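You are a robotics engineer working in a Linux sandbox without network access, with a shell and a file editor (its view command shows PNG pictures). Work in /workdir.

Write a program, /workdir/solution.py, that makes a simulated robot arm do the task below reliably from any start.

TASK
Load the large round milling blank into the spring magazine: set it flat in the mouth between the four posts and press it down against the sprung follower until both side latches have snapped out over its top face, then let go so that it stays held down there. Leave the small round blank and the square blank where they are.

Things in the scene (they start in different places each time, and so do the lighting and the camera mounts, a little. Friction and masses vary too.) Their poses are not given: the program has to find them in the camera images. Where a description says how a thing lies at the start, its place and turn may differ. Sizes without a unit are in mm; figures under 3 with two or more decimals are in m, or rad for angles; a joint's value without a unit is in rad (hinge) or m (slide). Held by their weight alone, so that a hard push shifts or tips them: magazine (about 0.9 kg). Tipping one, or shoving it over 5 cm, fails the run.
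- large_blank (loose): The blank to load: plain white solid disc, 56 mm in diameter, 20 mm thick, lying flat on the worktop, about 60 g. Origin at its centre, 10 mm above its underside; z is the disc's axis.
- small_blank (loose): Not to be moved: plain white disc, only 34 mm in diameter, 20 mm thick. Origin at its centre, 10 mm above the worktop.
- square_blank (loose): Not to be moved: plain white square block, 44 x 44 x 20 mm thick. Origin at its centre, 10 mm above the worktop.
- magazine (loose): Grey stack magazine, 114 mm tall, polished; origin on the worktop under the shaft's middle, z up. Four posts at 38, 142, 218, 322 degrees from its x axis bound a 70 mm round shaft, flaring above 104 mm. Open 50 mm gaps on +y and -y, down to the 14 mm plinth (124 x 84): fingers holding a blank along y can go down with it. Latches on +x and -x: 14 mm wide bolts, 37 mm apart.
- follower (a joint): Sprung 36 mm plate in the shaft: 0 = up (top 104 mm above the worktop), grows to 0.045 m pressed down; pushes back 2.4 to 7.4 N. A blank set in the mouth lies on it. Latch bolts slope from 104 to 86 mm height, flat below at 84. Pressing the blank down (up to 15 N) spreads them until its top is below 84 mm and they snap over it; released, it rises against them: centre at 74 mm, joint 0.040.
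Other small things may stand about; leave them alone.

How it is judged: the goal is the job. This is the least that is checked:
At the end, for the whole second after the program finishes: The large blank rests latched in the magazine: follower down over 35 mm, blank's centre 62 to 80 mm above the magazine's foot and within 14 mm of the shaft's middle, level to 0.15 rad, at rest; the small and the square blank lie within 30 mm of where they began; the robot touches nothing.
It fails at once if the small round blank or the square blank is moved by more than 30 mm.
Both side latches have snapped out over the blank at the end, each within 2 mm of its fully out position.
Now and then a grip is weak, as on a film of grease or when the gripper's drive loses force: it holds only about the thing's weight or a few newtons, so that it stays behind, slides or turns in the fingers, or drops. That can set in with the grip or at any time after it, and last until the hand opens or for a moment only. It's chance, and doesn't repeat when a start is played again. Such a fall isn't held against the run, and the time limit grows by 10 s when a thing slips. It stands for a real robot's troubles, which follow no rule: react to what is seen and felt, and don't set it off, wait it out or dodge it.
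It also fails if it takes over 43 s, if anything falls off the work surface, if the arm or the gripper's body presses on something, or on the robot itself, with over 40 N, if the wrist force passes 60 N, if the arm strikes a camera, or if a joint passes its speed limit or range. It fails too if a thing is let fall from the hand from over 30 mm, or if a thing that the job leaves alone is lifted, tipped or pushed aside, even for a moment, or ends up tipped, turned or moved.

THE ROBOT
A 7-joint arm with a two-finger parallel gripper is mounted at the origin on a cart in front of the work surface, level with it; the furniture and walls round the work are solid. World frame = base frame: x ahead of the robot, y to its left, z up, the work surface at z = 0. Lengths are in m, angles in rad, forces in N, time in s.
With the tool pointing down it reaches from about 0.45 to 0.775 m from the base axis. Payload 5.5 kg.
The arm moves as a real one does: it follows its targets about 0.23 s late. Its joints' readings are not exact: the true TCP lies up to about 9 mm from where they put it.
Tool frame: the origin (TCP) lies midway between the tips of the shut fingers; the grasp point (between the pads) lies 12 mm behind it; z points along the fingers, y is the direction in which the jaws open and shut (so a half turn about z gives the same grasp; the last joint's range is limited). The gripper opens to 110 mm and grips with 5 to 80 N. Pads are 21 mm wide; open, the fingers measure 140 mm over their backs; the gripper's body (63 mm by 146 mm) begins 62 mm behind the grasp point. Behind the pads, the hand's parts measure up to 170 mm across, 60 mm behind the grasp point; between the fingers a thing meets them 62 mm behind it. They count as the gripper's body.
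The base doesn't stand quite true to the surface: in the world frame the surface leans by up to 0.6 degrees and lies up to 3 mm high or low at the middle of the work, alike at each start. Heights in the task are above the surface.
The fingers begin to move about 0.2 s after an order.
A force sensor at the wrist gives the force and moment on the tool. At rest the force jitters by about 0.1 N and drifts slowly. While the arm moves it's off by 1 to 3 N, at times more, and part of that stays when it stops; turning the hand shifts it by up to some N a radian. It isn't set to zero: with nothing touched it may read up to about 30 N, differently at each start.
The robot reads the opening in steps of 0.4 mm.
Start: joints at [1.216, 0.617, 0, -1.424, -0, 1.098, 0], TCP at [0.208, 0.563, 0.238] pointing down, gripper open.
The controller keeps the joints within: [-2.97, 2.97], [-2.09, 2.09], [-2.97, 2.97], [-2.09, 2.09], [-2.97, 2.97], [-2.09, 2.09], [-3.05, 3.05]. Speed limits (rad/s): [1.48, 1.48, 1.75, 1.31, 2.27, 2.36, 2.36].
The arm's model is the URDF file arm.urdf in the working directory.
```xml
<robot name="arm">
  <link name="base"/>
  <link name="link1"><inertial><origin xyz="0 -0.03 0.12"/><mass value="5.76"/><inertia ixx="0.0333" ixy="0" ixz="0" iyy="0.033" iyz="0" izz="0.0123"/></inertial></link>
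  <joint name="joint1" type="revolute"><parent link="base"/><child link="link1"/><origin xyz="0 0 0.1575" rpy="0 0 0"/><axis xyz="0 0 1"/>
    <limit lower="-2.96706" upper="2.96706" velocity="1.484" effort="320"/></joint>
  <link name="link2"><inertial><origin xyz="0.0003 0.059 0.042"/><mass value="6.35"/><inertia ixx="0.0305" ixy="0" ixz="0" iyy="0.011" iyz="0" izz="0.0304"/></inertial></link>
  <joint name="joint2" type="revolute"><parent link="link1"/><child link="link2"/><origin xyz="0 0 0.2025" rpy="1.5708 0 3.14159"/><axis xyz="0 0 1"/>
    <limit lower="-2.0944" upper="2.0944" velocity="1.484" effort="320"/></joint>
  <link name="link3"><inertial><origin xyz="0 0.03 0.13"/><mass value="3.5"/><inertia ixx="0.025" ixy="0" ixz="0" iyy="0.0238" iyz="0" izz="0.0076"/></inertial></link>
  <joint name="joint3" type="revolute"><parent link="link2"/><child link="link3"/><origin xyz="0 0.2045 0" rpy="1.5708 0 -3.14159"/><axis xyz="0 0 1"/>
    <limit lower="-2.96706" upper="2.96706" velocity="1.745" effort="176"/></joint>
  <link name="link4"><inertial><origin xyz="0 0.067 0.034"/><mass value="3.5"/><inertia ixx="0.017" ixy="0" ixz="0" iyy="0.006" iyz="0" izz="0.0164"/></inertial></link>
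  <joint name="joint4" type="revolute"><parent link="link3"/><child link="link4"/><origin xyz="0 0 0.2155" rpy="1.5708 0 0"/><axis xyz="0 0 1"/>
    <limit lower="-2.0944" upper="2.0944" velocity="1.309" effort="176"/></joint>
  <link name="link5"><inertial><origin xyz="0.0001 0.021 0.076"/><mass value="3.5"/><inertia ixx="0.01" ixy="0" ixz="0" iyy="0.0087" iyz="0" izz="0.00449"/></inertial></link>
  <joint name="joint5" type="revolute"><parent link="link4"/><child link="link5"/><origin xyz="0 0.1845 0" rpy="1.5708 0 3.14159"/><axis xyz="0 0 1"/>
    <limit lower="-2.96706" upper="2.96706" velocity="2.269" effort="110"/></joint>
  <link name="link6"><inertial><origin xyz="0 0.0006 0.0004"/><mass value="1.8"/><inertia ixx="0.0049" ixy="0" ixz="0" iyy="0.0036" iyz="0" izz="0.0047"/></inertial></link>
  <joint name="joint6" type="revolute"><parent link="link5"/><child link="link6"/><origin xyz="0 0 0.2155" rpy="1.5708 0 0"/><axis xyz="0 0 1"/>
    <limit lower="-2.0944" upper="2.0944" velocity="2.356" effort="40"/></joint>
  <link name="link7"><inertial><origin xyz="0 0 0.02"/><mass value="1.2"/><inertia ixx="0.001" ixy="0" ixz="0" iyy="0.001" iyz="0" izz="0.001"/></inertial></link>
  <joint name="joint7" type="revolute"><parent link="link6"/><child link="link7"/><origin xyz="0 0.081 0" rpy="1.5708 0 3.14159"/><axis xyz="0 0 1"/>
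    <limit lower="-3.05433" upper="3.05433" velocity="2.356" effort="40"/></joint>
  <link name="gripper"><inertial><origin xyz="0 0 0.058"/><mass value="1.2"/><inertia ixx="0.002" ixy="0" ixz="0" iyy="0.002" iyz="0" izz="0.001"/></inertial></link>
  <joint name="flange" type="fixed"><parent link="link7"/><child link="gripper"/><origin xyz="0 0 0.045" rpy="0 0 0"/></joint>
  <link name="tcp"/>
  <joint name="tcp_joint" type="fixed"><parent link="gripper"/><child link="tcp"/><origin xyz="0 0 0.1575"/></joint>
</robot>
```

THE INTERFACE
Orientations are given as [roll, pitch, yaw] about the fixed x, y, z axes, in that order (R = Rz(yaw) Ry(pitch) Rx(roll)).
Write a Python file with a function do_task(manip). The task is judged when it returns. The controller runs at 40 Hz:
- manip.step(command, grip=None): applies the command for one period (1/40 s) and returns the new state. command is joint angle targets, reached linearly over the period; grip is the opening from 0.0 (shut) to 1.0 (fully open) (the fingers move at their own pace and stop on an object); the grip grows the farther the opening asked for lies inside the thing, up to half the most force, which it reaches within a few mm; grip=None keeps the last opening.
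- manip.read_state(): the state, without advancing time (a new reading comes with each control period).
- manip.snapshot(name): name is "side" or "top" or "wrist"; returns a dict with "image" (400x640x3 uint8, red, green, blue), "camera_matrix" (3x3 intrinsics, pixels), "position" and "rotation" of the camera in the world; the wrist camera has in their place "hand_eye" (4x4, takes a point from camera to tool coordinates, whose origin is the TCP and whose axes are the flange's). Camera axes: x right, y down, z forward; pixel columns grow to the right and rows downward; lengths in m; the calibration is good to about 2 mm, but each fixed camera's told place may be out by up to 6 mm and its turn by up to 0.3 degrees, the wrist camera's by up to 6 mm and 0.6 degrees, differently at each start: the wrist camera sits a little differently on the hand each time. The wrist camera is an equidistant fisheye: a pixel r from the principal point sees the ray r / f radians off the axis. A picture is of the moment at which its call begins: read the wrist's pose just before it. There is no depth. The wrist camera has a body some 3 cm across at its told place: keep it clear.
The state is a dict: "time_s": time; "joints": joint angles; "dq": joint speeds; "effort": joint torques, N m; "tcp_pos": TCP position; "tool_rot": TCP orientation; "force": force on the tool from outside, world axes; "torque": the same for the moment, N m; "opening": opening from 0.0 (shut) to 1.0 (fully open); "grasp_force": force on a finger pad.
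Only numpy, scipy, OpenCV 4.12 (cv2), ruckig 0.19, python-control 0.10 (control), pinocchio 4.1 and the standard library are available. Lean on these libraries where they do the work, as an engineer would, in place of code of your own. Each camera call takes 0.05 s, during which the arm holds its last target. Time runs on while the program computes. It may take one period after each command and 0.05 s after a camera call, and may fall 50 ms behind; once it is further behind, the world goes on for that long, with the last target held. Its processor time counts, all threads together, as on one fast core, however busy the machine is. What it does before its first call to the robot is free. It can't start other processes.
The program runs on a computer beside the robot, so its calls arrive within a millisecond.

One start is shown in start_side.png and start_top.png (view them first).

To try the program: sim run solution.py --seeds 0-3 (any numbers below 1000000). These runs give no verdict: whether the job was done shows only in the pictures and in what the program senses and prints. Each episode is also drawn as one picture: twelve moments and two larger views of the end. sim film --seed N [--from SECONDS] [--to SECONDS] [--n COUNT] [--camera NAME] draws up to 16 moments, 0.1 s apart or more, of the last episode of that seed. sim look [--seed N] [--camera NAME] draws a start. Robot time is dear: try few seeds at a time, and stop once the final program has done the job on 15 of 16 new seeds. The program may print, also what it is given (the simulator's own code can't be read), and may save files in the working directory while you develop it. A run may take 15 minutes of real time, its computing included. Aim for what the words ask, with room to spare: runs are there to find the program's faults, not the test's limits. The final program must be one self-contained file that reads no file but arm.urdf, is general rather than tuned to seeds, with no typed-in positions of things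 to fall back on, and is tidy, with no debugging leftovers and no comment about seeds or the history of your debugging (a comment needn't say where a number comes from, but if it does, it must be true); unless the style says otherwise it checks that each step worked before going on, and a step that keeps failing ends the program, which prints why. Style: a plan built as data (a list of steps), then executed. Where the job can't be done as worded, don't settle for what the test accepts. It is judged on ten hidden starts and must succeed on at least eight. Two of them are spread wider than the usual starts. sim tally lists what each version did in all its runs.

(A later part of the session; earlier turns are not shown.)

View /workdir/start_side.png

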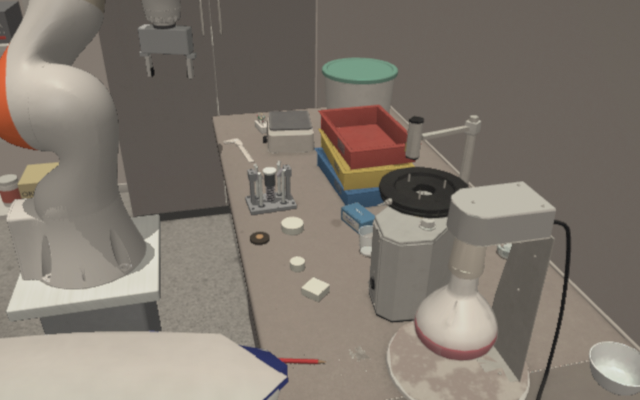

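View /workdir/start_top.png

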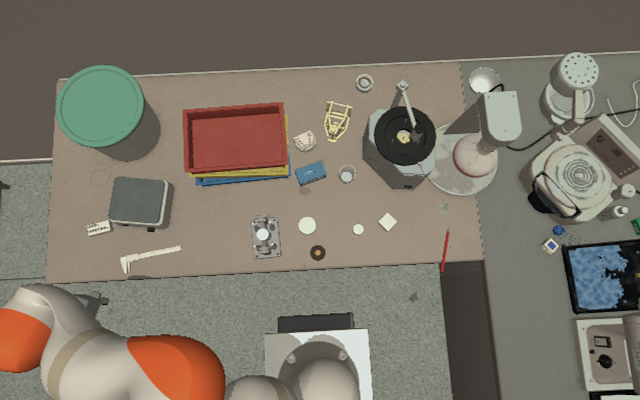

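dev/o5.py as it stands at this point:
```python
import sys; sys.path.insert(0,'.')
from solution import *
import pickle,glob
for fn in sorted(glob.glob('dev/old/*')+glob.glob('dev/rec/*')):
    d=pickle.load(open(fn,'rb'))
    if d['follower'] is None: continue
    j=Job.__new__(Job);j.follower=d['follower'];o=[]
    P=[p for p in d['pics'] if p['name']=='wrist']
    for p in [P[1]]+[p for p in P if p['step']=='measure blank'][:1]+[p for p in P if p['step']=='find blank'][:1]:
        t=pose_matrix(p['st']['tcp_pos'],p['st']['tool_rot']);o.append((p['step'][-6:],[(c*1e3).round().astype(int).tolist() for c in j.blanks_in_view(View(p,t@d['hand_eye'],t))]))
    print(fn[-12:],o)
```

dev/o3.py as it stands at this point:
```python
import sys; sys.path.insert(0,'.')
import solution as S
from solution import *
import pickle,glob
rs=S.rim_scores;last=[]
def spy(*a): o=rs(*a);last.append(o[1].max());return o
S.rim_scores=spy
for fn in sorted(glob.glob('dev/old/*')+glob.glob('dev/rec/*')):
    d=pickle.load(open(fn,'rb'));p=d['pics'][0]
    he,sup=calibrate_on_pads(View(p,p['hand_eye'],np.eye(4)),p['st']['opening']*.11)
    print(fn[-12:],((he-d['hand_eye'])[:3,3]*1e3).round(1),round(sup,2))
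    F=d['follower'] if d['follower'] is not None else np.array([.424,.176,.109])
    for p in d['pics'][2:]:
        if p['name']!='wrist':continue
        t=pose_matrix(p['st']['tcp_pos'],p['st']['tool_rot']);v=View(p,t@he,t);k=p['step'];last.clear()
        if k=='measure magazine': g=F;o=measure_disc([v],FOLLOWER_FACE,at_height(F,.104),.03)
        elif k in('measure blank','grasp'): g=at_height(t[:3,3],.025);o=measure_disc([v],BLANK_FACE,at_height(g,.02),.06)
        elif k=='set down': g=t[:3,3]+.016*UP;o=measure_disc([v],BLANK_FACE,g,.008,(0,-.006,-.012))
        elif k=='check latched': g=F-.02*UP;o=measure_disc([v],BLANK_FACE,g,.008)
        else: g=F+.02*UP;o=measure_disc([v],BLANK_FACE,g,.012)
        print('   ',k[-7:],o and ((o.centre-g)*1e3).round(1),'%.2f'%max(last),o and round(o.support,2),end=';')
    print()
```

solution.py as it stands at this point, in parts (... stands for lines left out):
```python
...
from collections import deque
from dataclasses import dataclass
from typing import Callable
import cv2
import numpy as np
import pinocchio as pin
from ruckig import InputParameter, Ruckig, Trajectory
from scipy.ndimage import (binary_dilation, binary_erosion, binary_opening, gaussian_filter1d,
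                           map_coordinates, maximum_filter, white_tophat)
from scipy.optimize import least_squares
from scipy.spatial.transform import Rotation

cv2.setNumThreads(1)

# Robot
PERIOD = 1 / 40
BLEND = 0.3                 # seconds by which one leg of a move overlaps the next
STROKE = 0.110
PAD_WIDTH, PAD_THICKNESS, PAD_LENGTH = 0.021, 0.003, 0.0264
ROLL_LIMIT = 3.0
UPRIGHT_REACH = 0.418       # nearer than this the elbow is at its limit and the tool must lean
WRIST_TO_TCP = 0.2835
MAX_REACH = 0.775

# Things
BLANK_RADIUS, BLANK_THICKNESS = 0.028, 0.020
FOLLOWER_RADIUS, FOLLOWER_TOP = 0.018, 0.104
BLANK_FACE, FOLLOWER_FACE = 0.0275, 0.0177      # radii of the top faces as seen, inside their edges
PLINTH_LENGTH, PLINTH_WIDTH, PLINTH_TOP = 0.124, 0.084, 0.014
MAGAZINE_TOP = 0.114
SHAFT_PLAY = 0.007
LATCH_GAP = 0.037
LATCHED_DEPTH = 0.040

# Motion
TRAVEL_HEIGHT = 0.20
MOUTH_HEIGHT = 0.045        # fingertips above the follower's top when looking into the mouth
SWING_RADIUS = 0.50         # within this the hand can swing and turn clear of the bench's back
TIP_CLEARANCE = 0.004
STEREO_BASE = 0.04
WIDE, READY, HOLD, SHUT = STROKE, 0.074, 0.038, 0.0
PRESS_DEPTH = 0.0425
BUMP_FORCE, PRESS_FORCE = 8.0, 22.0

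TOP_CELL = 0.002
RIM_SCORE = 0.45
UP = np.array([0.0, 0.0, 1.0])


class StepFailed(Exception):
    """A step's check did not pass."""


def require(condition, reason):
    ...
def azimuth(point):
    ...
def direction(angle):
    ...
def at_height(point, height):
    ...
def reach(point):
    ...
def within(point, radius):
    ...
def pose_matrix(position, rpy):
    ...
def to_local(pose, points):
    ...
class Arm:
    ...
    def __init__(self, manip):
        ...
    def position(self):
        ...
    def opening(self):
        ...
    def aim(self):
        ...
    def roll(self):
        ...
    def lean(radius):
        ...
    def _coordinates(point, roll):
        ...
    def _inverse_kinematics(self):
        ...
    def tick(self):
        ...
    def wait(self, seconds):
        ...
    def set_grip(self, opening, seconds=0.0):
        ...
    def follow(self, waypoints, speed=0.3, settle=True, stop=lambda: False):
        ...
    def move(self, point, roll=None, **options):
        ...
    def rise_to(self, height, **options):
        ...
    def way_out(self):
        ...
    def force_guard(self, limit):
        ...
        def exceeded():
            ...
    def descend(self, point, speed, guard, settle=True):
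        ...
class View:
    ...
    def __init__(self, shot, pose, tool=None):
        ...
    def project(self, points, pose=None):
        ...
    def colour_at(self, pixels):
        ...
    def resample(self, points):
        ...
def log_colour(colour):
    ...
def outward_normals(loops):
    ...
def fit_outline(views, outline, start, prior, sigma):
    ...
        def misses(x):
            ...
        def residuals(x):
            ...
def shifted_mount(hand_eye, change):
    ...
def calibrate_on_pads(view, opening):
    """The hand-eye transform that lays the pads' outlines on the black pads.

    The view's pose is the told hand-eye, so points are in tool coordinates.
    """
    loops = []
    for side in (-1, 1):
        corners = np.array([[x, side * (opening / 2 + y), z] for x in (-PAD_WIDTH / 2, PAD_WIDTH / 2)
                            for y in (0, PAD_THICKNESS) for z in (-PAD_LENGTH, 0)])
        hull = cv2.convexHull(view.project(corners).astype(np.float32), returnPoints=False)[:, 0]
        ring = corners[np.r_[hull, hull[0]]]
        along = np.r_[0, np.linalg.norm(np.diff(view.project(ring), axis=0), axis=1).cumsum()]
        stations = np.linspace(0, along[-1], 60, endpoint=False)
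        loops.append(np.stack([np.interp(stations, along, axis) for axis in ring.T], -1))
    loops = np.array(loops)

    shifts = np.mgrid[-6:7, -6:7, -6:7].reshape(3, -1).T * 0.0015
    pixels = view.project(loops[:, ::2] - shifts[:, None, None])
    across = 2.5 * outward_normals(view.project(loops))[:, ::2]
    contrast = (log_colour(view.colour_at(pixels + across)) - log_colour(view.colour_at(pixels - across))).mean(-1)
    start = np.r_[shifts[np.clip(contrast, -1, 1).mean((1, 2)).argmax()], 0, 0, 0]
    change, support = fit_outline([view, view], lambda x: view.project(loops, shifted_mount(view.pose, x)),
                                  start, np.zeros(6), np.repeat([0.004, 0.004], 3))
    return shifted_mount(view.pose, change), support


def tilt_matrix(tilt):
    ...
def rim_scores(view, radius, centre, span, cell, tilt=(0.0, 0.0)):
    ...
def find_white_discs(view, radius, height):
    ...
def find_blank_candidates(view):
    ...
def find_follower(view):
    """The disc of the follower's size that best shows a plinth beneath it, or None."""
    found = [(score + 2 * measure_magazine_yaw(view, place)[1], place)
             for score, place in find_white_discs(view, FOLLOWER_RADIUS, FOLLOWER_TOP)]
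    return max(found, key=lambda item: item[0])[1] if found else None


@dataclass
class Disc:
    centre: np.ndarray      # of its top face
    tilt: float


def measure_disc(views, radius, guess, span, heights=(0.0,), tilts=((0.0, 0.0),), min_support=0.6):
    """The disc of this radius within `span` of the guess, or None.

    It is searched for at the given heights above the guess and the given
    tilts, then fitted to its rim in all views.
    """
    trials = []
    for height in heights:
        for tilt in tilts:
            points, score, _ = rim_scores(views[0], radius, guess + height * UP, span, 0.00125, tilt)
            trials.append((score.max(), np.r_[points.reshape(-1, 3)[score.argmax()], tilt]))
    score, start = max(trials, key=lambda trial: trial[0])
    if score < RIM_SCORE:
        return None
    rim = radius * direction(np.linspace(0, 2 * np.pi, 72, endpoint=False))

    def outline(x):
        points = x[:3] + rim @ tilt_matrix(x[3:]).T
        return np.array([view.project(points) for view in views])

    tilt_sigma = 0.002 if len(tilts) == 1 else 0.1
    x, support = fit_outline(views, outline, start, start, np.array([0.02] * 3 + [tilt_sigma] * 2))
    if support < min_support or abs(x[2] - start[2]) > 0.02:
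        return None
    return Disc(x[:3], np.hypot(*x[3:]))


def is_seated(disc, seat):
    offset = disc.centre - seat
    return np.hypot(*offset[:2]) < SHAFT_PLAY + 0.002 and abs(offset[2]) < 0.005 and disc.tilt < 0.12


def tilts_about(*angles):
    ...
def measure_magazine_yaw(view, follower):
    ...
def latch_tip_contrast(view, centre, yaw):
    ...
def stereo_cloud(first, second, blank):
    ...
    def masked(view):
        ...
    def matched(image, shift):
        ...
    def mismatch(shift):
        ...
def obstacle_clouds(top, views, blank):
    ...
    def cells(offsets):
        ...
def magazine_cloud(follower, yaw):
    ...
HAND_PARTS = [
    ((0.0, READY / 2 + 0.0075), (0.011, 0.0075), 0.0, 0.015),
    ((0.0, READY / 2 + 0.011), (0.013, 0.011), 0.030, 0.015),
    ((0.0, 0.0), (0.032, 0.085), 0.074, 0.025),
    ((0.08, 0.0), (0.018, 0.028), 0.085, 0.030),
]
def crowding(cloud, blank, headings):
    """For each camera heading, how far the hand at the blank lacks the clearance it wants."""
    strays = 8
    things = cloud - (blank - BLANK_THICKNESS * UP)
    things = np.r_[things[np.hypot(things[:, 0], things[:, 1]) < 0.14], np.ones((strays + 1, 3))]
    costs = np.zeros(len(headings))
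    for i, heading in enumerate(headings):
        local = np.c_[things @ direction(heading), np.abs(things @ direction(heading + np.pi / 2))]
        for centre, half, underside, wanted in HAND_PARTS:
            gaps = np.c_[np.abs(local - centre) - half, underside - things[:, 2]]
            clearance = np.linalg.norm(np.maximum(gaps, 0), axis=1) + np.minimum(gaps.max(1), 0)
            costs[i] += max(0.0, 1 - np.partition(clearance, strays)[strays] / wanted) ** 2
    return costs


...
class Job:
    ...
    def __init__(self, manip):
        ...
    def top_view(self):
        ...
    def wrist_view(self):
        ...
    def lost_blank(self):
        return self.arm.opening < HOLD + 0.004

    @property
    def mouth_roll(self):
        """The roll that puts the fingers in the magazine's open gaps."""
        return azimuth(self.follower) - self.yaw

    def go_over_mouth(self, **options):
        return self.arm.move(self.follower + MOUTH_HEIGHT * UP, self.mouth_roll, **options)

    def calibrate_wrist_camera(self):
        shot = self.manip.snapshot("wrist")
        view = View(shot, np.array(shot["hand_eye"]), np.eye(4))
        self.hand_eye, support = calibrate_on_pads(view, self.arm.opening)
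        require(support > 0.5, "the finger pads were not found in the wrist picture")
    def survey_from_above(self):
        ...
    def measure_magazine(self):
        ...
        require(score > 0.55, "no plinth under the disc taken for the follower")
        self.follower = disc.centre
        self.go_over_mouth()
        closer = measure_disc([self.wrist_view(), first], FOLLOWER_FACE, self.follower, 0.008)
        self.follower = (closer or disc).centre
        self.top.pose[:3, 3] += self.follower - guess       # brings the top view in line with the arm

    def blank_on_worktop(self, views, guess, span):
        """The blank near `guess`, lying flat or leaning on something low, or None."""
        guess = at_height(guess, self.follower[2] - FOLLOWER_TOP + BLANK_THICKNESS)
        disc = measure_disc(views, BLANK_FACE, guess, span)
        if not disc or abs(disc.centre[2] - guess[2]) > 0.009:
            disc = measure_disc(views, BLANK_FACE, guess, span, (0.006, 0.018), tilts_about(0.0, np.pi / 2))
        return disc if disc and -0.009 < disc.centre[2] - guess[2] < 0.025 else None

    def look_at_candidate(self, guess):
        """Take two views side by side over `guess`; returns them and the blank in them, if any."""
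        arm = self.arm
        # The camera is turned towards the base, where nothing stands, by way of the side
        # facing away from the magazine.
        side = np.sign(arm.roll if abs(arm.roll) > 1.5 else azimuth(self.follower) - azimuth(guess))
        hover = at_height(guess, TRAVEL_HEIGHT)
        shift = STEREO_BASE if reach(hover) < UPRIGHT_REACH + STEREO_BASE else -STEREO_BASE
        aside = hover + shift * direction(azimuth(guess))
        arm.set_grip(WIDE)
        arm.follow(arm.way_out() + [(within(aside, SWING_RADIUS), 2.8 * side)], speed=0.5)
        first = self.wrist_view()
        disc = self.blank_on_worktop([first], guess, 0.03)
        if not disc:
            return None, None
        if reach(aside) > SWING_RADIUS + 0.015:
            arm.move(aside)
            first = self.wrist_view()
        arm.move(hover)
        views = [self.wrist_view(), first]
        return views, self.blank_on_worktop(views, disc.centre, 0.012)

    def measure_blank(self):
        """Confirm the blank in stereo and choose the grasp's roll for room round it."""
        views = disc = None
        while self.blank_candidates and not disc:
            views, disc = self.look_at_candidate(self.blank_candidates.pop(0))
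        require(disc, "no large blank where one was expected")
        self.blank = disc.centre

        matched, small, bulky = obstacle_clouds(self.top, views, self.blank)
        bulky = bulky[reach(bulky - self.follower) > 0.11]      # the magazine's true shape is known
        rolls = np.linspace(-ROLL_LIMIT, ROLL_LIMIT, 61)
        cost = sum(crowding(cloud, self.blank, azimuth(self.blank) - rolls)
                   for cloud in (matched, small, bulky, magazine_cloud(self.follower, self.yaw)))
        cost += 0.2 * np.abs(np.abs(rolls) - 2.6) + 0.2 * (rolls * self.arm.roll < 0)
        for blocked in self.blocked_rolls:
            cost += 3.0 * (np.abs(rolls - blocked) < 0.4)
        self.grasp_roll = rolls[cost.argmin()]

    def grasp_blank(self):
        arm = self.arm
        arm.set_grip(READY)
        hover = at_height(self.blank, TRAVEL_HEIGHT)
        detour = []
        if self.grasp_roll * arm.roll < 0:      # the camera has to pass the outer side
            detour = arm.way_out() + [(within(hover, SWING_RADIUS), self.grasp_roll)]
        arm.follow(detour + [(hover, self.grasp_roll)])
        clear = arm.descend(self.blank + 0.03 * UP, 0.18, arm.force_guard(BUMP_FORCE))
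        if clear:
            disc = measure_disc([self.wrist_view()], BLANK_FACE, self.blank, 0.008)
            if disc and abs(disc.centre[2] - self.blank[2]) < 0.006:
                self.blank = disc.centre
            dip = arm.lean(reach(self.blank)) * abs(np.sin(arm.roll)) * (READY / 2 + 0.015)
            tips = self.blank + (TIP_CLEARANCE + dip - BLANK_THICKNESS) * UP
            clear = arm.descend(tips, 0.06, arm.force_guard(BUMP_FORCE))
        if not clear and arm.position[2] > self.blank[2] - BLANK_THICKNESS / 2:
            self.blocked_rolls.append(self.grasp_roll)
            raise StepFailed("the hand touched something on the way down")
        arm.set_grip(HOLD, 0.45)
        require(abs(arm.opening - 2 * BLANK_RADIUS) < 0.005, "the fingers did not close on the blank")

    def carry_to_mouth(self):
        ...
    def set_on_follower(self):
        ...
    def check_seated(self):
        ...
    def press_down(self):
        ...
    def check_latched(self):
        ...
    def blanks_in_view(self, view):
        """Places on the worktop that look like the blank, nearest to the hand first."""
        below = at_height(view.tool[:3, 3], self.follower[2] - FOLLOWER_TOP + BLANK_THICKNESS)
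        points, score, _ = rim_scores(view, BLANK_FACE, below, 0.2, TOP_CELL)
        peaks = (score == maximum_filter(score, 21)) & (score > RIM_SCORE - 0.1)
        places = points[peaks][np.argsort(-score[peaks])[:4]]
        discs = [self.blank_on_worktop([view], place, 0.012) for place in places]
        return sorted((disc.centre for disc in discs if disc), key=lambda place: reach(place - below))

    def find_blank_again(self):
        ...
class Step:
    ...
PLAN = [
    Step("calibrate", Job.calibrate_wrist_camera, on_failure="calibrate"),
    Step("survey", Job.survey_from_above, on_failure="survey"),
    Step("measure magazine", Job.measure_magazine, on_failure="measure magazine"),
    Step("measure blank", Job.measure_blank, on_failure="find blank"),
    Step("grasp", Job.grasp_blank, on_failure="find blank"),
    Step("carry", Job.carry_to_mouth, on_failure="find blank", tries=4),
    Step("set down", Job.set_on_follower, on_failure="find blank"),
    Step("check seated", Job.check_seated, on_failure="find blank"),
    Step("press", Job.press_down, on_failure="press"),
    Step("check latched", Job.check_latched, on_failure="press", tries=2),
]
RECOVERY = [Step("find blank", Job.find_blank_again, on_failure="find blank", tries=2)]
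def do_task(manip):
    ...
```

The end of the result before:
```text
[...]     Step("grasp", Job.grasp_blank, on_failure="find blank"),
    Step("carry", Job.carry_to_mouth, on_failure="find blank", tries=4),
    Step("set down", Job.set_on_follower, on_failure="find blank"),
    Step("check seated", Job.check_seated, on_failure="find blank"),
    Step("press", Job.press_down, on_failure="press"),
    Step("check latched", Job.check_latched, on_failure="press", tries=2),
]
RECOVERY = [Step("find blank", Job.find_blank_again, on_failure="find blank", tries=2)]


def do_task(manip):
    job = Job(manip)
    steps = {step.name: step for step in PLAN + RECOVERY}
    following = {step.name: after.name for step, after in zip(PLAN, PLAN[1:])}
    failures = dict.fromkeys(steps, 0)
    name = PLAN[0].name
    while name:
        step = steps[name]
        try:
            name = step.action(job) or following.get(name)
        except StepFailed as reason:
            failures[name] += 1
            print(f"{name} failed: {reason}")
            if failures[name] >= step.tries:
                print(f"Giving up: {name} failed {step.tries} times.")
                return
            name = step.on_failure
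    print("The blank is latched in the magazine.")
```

```bash
cd /workdir; python3 - <<'E'
s=open('solution.py').read()
def rep(a,b):
    global s
    assert s.count(a)==1,(a,s.count(a)); s=s.replace(a,b)
rep("    tilt: float\n","    tilt: float\n    whiteness: float        # log brightness just inside its rim over that just outside\n")
rep('''    return Disc(x[:3], np.hypot(*x[3:]))
''','''
    def level(view, scale):
        return log_colour(view.colour_at(view.project(x[:3] + scale * rim @ tilt_matrix(x[3:]).T))).mean(1)

    whiteness = max(np.median(level(view, 0.8) - level(view, 1.2)) for view in views)
    return Disc(x[:3], np.hypot(*x[3:]), whiteness)
''')
open('solution.py','w').write(s)
s=open('dev/o5.py').read()
rep("o.append((p['step'][-6:],[(c*1e3).round().astype(int).tolist() for c in j.blanks_in_view(View(p,t@d['hand_eye'],t))]))","j.blanks_in_view(View(p,t@d['hand_eye'],t))")
rep("o=[]\n","o=[]\n    def spy(*a):\n        r=Job.blank_on_worktop(j,*a)\n        if r: o.append(f'{(r.centre*1e3).round().astype(int)} t{r.tilt:.1f} w{r.whiteness:.2f}')\n        return r\n    j.blank_on_worktop=spy\n")
rep("if p['step']=='measure blank'][:1]","if p['step']=='measure blank']")
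open('dev/o5.py','w').write(s)
E
python3 dev/o5.py
```

```text
75224462.pkl ['[453  88  25] t0.0 w0.56', '[386  31  26] t0.5 w-0.77', '[454  89  26] t0.0 w0.47', '[386  29  32] t0.5 w-0.75', '[454  88  25] t0.0 w0.45']
81643594.pkl ['[392 177  39] t0.4 w0.42', '[ 534 -220   27] t0.0 w0.35', '[ 629 -114   24] t0.0 w-0.10', '[ 534 -221   24] t0.0 w0.60', '[ 630 -110   25] t0.0 w-0.10']
96454407.pkl ['[593 -62  32] t0.0 w-0.00', '[380 179  21] t0.3 w-0.48', '[ 602 -124   26] t0.0 w0.38', '[589 -47  28] t0.0 w0.20', '[ 602 -125   25] t0.0 w0.43', '[590 -42  28] t0.0 w0.19']
58435267.pkl ['[448 128  26] t0.0 w0.60', '[330  62  20] t0.2 w0.33', '[449 129  25] t0.0 w0.50', '[449 128  25] t0.0 w0.50']
24603279.pkl ['[ 512 -325   25] t0.0 w0.59', '[663 -98  25] t0.0 w-0.04', '[ 512 -325   25] t0.0 w0.59']
91168223.pkl ['[392 232  24] t0.5 w0.34', '[ 583 -139   24] t0.0 w0.45', '[ 676 -110   28] t0.0 w0.09', '[ 676 -106   30] t0.0 w0.22', '[ 583 -139   25] t0.0 w0.23']
03634175.pkl ['[ 520 -255   25] t0.0 w0.38', '[ 519 -255   25] t0.0 w0.29']
48005511.pkl ['[ 491 -116   26] t0.0 w0.50', '[397  84  24] t0.2 w-0.76', '[ 642 -105   24] t0.0 w-0.06', '[ 491 -116   25] t0.0 w0.53', '[396  83  22] t0.2 w-0.76', '[643 -99  23] t0.0 w-0.03']
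22175072.pkl ['[ 455 -175   26] t0.0 w0.52', '[640 -88  40] t0.0 w0.27', '[ 454 -175   26] t0.0 w0.51', '[639 -85  38] t0.2 w0.26']
23943001.pkl ['[ 512 -324   26] t0.0 w0.55', '[ 512 -325   25] t0.0 w0.57', '[669 -97  25] t0.0 w0.01', '[ 512 -325   25] t0.0 w0.59']
01780716.pkl ['[ 397 -149   27] t0.0 w0.43', '[ 396 -149   27] t0.0 w0.44']
46830886.pkl ['[ 519 -254   26] t0.0 w0.31', '[ 519 -255   26] t0.0 w0.31', '[ 519 -255   26] t0.0 w0.29', '[ 622 -100   25] t0.0 w-0.04']
75301326.pkl ['[546  37  26] t0.0 w0.38', '[467 213  37] t0.3 w0.19', '[545  37  25] t0.0 w0.43', '[ 637 -141   25] t0.0 w-0.15', '[545  36  25] t0.0 w0.50', '[ 631 -143   23] t0.0 w-0.14']
07874515.pkl ['[ 530 -235   27] t0.0 w0.46', '[ 591 -134   22] t0.4 w-0.56', '[ 530 -235   27] t0.0 w0.46', '[ 530 -236   27] t0.0 w0.46']
06848359.pkl ['[593 -58  32] t0.0 w0.10', '[427 102  43] t0.5 w0.36', '[378 180  18] t0.3 w-0.37', '[ 602 -124   23] t0.0 w0.38', '[606 -36  29] t0.0 w-0.04', '[ 601 -124   25] t0.0 w0.37', '[596 -36  31] t0.1 w0.09', '[567 -51  25] t0.4 w-0.34', '[ 601 -125   26] t0.0 w0.41', '[590 -39  40] t0.0 w0.17']
31077886.pkl ['[569 -57  25] t0.0 w0.50', '[ 656 -135   18] t0.1 w-0.18', '[569 -58  24] t0.0 w0.50', '[ 601 -129   28] t0.3 w-0.45', '[ 646 -132   24] t0.0 w-0.11', '[569 -58  25] t0.0 w0.50', '[ 640 -132   26] t0.0 w-0.09']
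20089330.pkl ['[ 405 -125   28] t0.0 w0.45', '[ 401 -125   33] t0.3 w0.42']
09420919.pkl ['[396  73  25] t0.2 w-0.52', '[ 465 -332   27] t0.0 w0.35', '[ 465 -332   26] t0.0 w0.41', '[ 465 -333   25] t0.0 w0.47', '[ 465 -331   27] t0.0 w0.35', '[ 465 -332   26] t0.0 w0.41', '[ 465 -332   26] t0.0 w0.47', '[ 465 -332   25] t0.0 w0.29']
78367018.pkl ['[ 405 -125   28] t0.0 w0.45', '[ 401 -124   36] t0.0 w0.42', '[445  49  27] t0.0 w0.47', '[ 651 -124   28] t0.0 w0.00', '[443  49  30] t0.0 w0.45', '[448  49  27] t0.0 w0.44']
70097562.pkl ['[546  37  26] t0.0 w0.38', '[467 213  37] t0.3 w0.19', '[545  37  25] t0.0 w0.43', '[ 638 -142   25] t0.0 w-0.15', '[545  36  25] t0.0 w0.50', '[ 632 -143   23] t0.0 w-0.14', '[501 126  25] t0.0 w0.42', '[501 125  26] t0.0 w0.48', '[502 126  26] t0.0 w0.46']
```

```bash
cd /workdir; python3 - <<'E'
s=open('solution.py').read()
def rep(a,b):
    global s
    assert s.count(a)==1,(a,s.count(a)); s=s.replace(a,b)
def between(a,b,new):
    global s
    i=s.index(a); j=s.index(b,i); s=s[:i]+new+s[j:]
between('    def blank_on_worktop','    def look_at_candidate','''    def blank_on_worktop(self, views, guess, span):
        """The blank near `guess`, lying flat or leaning on something low, or None."""
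        guess = at_height(guess, self.flat_height)
        disc = measure_disc(views, BLANK_FACE, guess, span)
        if not disc or abs(disc.centre[2] - guess[2]) > 0.009:
            disc = measure_disc(views, BLANK_FACE, guess, span, (0.006, 0.018), tilts_about(0.0, np.pi / 2))
        plausible = (disc and disc.whiteness > 0.12 and -0.009 < disc.centre[2] - guess[2] < 0.025
                     and reach(disc.centre - self.follower) > PLINTH_WIDTH / 2 + 0.008)
        return disc if plausible else None

''')
rep('''    def go_over_mouth(self, **options):
        return self.arm.move(self.follower + MOUTH_HEIGHT * UP, self.mouth_roll, **options)
''','''    @property
    def flat_height(self):
        """Of the blank's top face when it lies flat on the worktop."""
        return self.follower[2] - FOLLOWER_TOP + BLANK_THICKNESS

    def go_over_mouth(self):
        self.arm.move(self.follower + MOUTH_HEIGHT * UP, self.mouth_roll)
''')
rep("below = at_height(view.tool[:3, 3], self.follower[2] - FOLLOWER_TOP + BLANK_THICKNESS)","below = at_height(view.tool[:3, 3], self.flat_height)")
rep("nearest to the hand first","likeliest first")
rep("return sorted((disc.centre for disc in discs if disc), key=lambda place: reach(place - below))","return [disc.centre for disc in discs if disc]")
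rep('''            if disc and abs(disc.centre[2] - self.blank[2]) < 0.006:
                self.blank = disc.centre
''','''            if disc and abs(disc.centre[2] - self.blank[2]) < 0.012:
                heights = [disc.centre[2], self.blank[2], self.flat_height]
                self.blank = at_height(disc.centre, np.median(heights))
''')
rep("BLEND = 0.3                 # seconds by which one leg of a move overlaps the next\n","")
rep("# Motion\n","# Motion\nBLEND = 0.3                 # seconds by which one leg of a move overlaps the next\n")
rep("WIDE, READY, HOLD, SHUT = STROKE, 0.074, 0.038, 0.0","WIDE, READY, HOLD, SHUT = STROKE, 0.074, 0.038, 0.0     # openings asked of the gripper")
rep("TOP_CELL = 0.002\nRIM_SCORE = 0.45\n","# Vision\nSEARCH_CELL = 0.002\nRIM_SCORE = 0.45\n\n"); s=s.replace("TOP_CELL","SEARCH_CELL")
rep("np.hypot(things[:, 0], things[:, 1])","reach(things)"); rep("np.repeat([0.004, 0.004], 3)","np.full(6, 0.004)")
rep("np.hypot(*offset[:2])","reach(offset)")
rep('''    contrast = (log_colour(view.colour_at(pixels + across)) - log_colour(view.colour_at(pixels - across))).mean(-1)
    start = np.r_[shifts[np.clip(contrast, -1, 1).mean((1, 2)).argmax()], 0, 0, 0]''','''    contrast = log_colour(view.colour_at(pixels + across)) - log_colour(view.colour_at(pixels - across))
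    start = np.r_[shifts[np.clip(contrast.mean(-1), -1, 1).mean((1, 2)).argmax()], 0, 0, 0]''')
rep('''                   for cloud in (matched, small, bulky, magazine_cloud(self.follower, self.yaw)))
''','''                   for cloud in (matched, small, bulky, magazine_cloud(self.follower, self.yaw)))
        # Other things being equal, keep the camera towards the base and on its present side.
''')
open('solution.py','w').write(s)
E
cat > dev/o6.py <<'E'
import sys; sys.path.insert(0,'.')
from solution import *
import pickle,glob
f=lambda r:r and (r.centre*1e3).round().astype(int).tolist()
for fn in sorted(glob.glob('dev/old/*')+glob.glob('dev/rec/*')):
    d=pickle.load(open(fn,'rb'))
    if d['follower'] is None: continue
    j=Job.__new__(Job);j.follower=d['follower']
    t0=min(p['st']['time_s'] for p in d['pics'] if p['step']=='grasp')
    V=[View(p,(t:=pose_matrix(p['st']['tcp_pos'],p['st']['tool_rot']))@d['hand_eye'],t) for p in d['pics'] if p['step']=='measure blank' and p['st']['time_s']<t0][-2:]
    print(fn[-12:],[((c*1e3).round().astype(int).tolist(),f(j.blank_on_worktop(V[::-1],c,.012))) for c in j.blanks_in_view(V[0])+j.blanks_in_view(V[1])[1:]])
E
python3 dev/o6.py; sed -n '/^def rim_scores/,/^def magazine_cloud/p' solution.py
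```

```text
75224462.pkl [([454, 89, 26], [454, 88, 26])]
81643594.pkl [([534, -220, 27], [534, -221, 26])]
96454407.pkl [([602, -124, 26], [602, -125, 25]), ([589, -47, 28], None), ([590, -42, 28], None)]
58435267.pkl [([449, 129, 25], [449, 129, 25])]
24603279.pkl [([512, -325, 25], [512, -325, 25])]
91168223.pkl [([583, -139, 24], [583, -139, 25]), ([583, -139, 25], [583, -139, 25])]
03634175.pkl [([520, -255, 25], [520, -255, 25])]
48005511.pkl [([491, -116, 26], [491, -116, 25])]
22175072.pkl [([455, -175, 26], [455, -175, 26]), ([640, -88, 40], None), ([639, -85, 38], None)]
23943001.pkl [([512, -325, 25], [512, -325, 25])]
01780716.pkl [([397, -149, 27], [397, -149, 26])]
46830886.pkl [([519, -255, 26], [519, -255, 26])]
75301326.pkl [([545, 37, 25], [545, 37, 25])]
07874515.pkl [([530, -235, 27], [530, -235, 26])]
06848359.pkl [([601, -124, 25], [601, -125, 25]), ([590, -39, 40], None)]
31077886.pkl [([569, -58, 24], [569, -58, 25])]
20089330.pkl [([405, -125, 28], [405, -125, 28])]
09420919.pkl [([465, -332, 26], [465, -333, 26])]
78367018.pkl [([405, -125, 28], [405, -125, 28])]
70097562.pkl [([545, 37, 25], [545, 37, 25])]
def rim_scores(view, radius, centre, span, cell, tilt=(0.0, 0.0)):
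    """On a plane round `centre`: how well edges follow a circle of this radius about each point.

    Only the edges' direction counts, since a white disc in shadow can be darker than what lies
    behind it. Returns the points, their scores (at most 1) and the plane's log colour.
    """
    count = np.ceil((np.broadcast_to(span, 2) + radius) / cell).astype(int) + 3
    local = np.mgrid[-count[0]:count[0] + 1, -count[1]:count[1] + 1].transpose(1, 2, 0) * cell
    points = centre + local @ tilt_matrix(tilt)[:, :2].T
    colour = cv2.GaussianBlur(log_colour(view.resample(points)), (0, 0), 0.8)
    gradient = (cv2.Sobel(colour, -1, 0, 1) + 1j * cv2.Sobel(colour, -1, 1, 0)) / 8
    doubled = (gradient ** 2).mean(2) / ((np.abs(gradient) ** 2).mean(2) + 0.012 ** 2)

    steps = np.arange(-int(radius / cell) - 2, int(radius / cell) + 3)
    spoke = steps[:, None] + 1j * steps
    ring = np.exp(-0.5 * ((np.abs(spoke) - radius / cell) / 0.6) ** 2)
    kernel = ring / ring.sum() * np.exp(2j * np.angle(spoke))
    score = sum(cv2.filter2D(part(doubled).astype(np.float32), -1, part(kernel).astype(np.float32))
                for part in (np.real, np.imag))
    score[(np.abs(local) > span).any(-1)] = -1
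    return points, score, colour


def find_white_discs(view, radius, height):
    """(score, place) of the likeliest discs ahead of the arm that are evenly brighter than the worktop."""
    points, score, colour = rim_scores(view, radius, [0.55, 0, height], (0.22, 0.5), SEARCH_CELL)
    size = (round(1.2 * radius / SEARCH_CELL),) * 2
    level = colour.mean(2) - np.median(colour.mean(2))
    score += 0.5 * (np.minimum(cv2.blur(level, size) / 0.25, 1) - 1)
    peaks = (score == maximum_filter(score, 21)) & (score > RIM_SCORE) & (reach(points) < MAX_REACH - 0.05)
    return sorted(zip(score[peaks], points[peaks]), key=lambda found: -found[0])[:8]


def find_blank_candidates(view):
    return [place for _, place in find_white_discs(view, BLANK_RADIUS, BLANK_THICKNESS)[:3]]


def find_follower(view):
    """The disc of the follower's size that best shows a plinth beneath it, or None."""
    found = [(score + 2 * measure_magazine_yaw(view, place)[1], place)
             for score, place in find_white_discs(view, FOLLOWER_RADIUS, FOLLOWER_TOP)]
    return max(found, key=lambda item: item[0])[1] if found else None


@dataclass
class Disc:
    centre: np.ndarray      # of its top face
    tilt: float
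    whiteness: float        # log brightness just inside its rim over that just outside


def measure_disc(views, radius, guess, span, heights=(0.0,), tilts=((0.0, 0.0),), min_support=0.6):
    """The disc of this radius within `span` of the guess, or None.

    It is searched for at the given heights above the guess and the given
    tilts, then fitted to its rim in all views.
    """
    trials = []
    for height in heights:
        for tilt in tilts:
            points, score, _ = rim_scores(views[0], radius, guess + height * UP, span, 0.00125, tilt)
            trials.append((score.max(), np.r_[points.reshape(-1, 3)[score.argmax()], tilt]))
    score, start = max(trials, key=lambda trial: trial[0])
    if score < RIM_SCORE:
        return None
    rim = radius * direction(np.linspace(0, 2 * np.pi, 72, endpoint=False))

    def outline(x):
        points = x[:3] + rim @ tilt_matrix(x[3:]).T
        return np.array([view.project(points) for view in views])

    tilt_sigma = 0.002 if len(tilts) == 1 else 0.1
    x, support = fit_outline(views, outline, start, start, np.array([0.02] * 3 + [tilt_sigma] * 2))
    if support < min_support or abs(x[2] - start[2]) > 0.02:
        return None

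    def level(view, scale):
        return log_colour(view.colour_at(view.project(x[:3] + scale * rim @ tilt_matrix(x[3:]).T))).mean(1)

    whiteness = max(np.median(level(view, 0.8) - level(view, 1.2)) for view in views)
    return Disc(x[:3], np.hypot(*x[3:]), whiteness)


def is_seated(disc, seat):
    offset = disc.centre - seat
    return reach(offset) < SHAFT_PLAY + 0.002 and abs(offset[2]) < 0.005 and disc.tilt < 0.12


def tilts_about(*angles):
    """Level, and two amounts of tilt either way about horizontal axes at these angles."""
    return [(0.0, 0.0)] + [amount * direction(angle)[:2] for angle in angles
                           for amount in (-0.5, -0.25, 0.25, 0.5)]


def measure_magazine_yaw(view, follower):
    """The yaw that lays the plinth's rectangle on edges, and the share of it that does."""
    half = np.array([PLINTH_LENGTH, PLINTH_WIDTH]) / 2
    run = np.linspace(-0.9, 0.9, 20)
    normals = np.repeat([[1, 0], [-1, 0], [0, 1], [0, -1]], len(run), axis=0)
    border = (normals + np.tile(run, 4)[:, None] * normals[:, ::-1]) * half
    local = (border[:, None] + normals[:, None] * np.arange(-3, 4)[:, None] * 0.001).reshape(-1, 2)
    yaws = azimuth(follower) + np.radians(np.arange(-90, 90))
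    points = (follower + (PLINTH_TOP - FOLLOWER_TOP) * UP + local[:, :1] * direction(yaws)[:, None]
              + local[:, 1:] * direction(yaws + np.pi / 2)[:, None])
    colour = log_colour(view.resample(points)).reshape(len(yaws), len(border), -1, 3)
    step = np.abs(colour[:, :, 2:] - colour[:, :, :-2]).max((2, 3))
    score = gaussian_filter1d(np.minimum(step / 0.15, 1).mean(1), 1.5, mode="wrap")
    return yaws[score.argmax()], score.max()


def latch_tip_contrast(view, centre, yaw):
    """For each latch, the sharpest step in colour where its tip lies when fully out."""
    along = LATCH_GAP / 2 + np.arange(-0.0025, 0.0026, 0.0005)
    across = np.linspace(-0.004, 0.004, 9)[:, None, None] * direction(yaw + np.pi / 2)
    contrasts = []
    for side in (-1, 1):
        points = centre + side * along[:, None] * direction(yaw) + across
        colour = log_colour(view.resample(points))
        contrasts.append(np.median(np.abs(colour[:, 3:] - colour[:, :-3]).max((1, 2))))
    return contrasts


def stereo_cloud(first, second, blank):
    """Match two wrist views taken side by side over the blank.

    Returns the matched points, relative to the worktop under the blank, and which of
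    them clearly stand above it.
    """
    focal, half, most = 250, 190, 96
    origin = first.pose[:3, 3]
    baseline = second.pose[:3, 3] - origin
    right = baseline / np.linalg.norm(baseline)
    down = np.cross(-UP, right) / np.linalg.norm(np.cross(-UP, right))
    row, column = np.mgrid[-half:half, -half - most:half].astype(np.float32)
    rays = (column[..., None] * right + row[..., None] * down) / focal + np.cross(right, down)
    depth_times_disparity = focal * np.linalg.norm(baseline)

    def masked(view):
        """Rays that leave the picture or meet the open hand or the blank."""
        eye = view.pose[:3, 3]
        pixels = view.project(eye + rays)
        mask = ((pixels < 4) | (pixels > np.array(view.image.shape[1::-1]) - 5)).any(-1)
        camera, local = to_local(view.tool, eye), rays @ view.tool[:3, :3]
        x, y, _ = np.moveaxis(camera - local * camera[2] / local[..., 2:], -1, 0)
        mask |= (x > 0.045) | ((x > -0.015) & (np.abs(y) > WIDE / 2 - 0.005))
        for face in (blank, blank - BLANK_THICKNESS * UP):
            hits = eye + rays * (face[2] - eye[2]) / rays[..., 2:]
            mask |= np.linalg.norm(hits - face, axis=-1) < BLANK_RADIUS + 0.007
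        return mask

    images = [view.resample(view.pose[:3, 3] + rays) for view in (first, second)]
    matcher = cv2.StereoSGBM_create(0, most, 5, P1=600, P2=2400, disp12MaxDiff=1, preFilterCap=31,
                                    uniquenessRatio=15, speckleWindowSize=80, speckleRange=1)
    disparity = np.maximum(matcher.compute(*images) / 16, 1)
    points = origin + rays * (depth_times_disparity / disparity)[..., None]

    def matched(image, shift):
        return cv2.remap(image.astype(np.float32), (column + half + most - shift).astype(np.float32),
                         row + half, cv2.INTER_LINEAR)

    def mismatch(shift):
        return cv2.blur(np.abs(images[0] - matched(images[1], shift)).mean(2), (5, 5))

    valid = ~masked(first) & (matched(masked(second), disparity) == 0)
    height = points[..., 2] - (blank[2] - BLANK_THICKNESS)
    level = valid & (np.abs(height) < 0.008)
    worktop = np.median(points[level, 2]) if level.any() else blank[2] - BLANK_THICKNESS
    # Matches spread over bare worktop and along shadows, so each must explain the pictures
    # clearly better than the worktop's own plane does.
    on_worktop = depth_times_disparity * rays[..., 2] / (worktop - origin[2])
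    standing = (points[..., 2] > worktop + 0.005) & (2 * mismatch(disparity) + 2 < mismatch(on_worktop))
    return points[valid] - at_height(blank, worktop), standing[valid]


def obstacle_clouds(top, views, blank):
    """Three sets of points that the hand must keep clear of, from stereo and the top view."""
    cell, count = 0.003, 60
    foot = blank - BLANK_THICKNESS * UP
    local = np.mgrid[-count:count + 1, -count:count + 1].transpose(1, 2, 0) * cell
    ground = foot + np.dstack([local, np.zeros(local.shape[:2])])
    points, standing = stereo_cloud(*views, blank)

    def cells(offsets):
        return tuple(np.clip(np.rint(offsets[:, :2] / cell).astype(int) + count, 0, 2 * count).T)

    level, low = np.zeros((2, *local.shape[:2]), bool)
    level[cells(points[np.abs(points[:, 2]) < 0.005])] = True
    low[cells(points[(points[:, 2] > -0.008) & (points[:, 2] < 0.045)])] = True
    colour = log_colour(top.resample(ground))
    around = np.linalg.norm(local, axis=2) > BLANK_RADIUS + 0.012
    foreign = around & (np.abs(colour - np.median(colour[level | ~level.any()], 0)).max(2) > 0.1)

    # Moving shadows give stray matches: the top camera must see something there too.
    matched = foot + points[standing & (points[:, 2] < 0.12)]
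    eye = top.pose[:3, 3]
    behind = eye + (matched - eye) * (foot[2] - eye[2]) / (matched[:, 2:] - eye[2])
    matched = matched[binary_dilation(foreign, iterations=2)[cells(behind - foot)]]

    # Small bright patches, such as the other blanks.
    bright = white_tophat(log_colour(top.resample(ground + BLANK_THICKNESS * UP)).mean(2), 23) > 0.15
    small = ground[binary_opening(bright & around & ~level, iterations=2)] + BLANK_THICKNESS * UP

    # Stereo finds little on the plain walls of a big thing, so wide unmatched patches count as
    # tall, except on the base's side, where they are the floor beyond the bench.
    cores = binary_opening(foreign & ~low & (local[..., 0] > -0.03), np.ones((11, 11))).astype(np.uint8)
    for contour in cv2.findContours(cores, cv2.RETR_EXTERNAL, cv2.CHAIN_APPROX_SIMPLE)[0]:
        cv2.fillConvexPoly(cores, cv2.convexHull(contour), 1)
    patches = binary_dilation(foreign & (cores > 0), iterations=6, mask=foreign)
    bulky = ground[patches & ~binary_erosion(patches, iterations=3)] + 0.2 * UP
    return matched, small, bulky


def magazine_cloud(follower, yaw):
```

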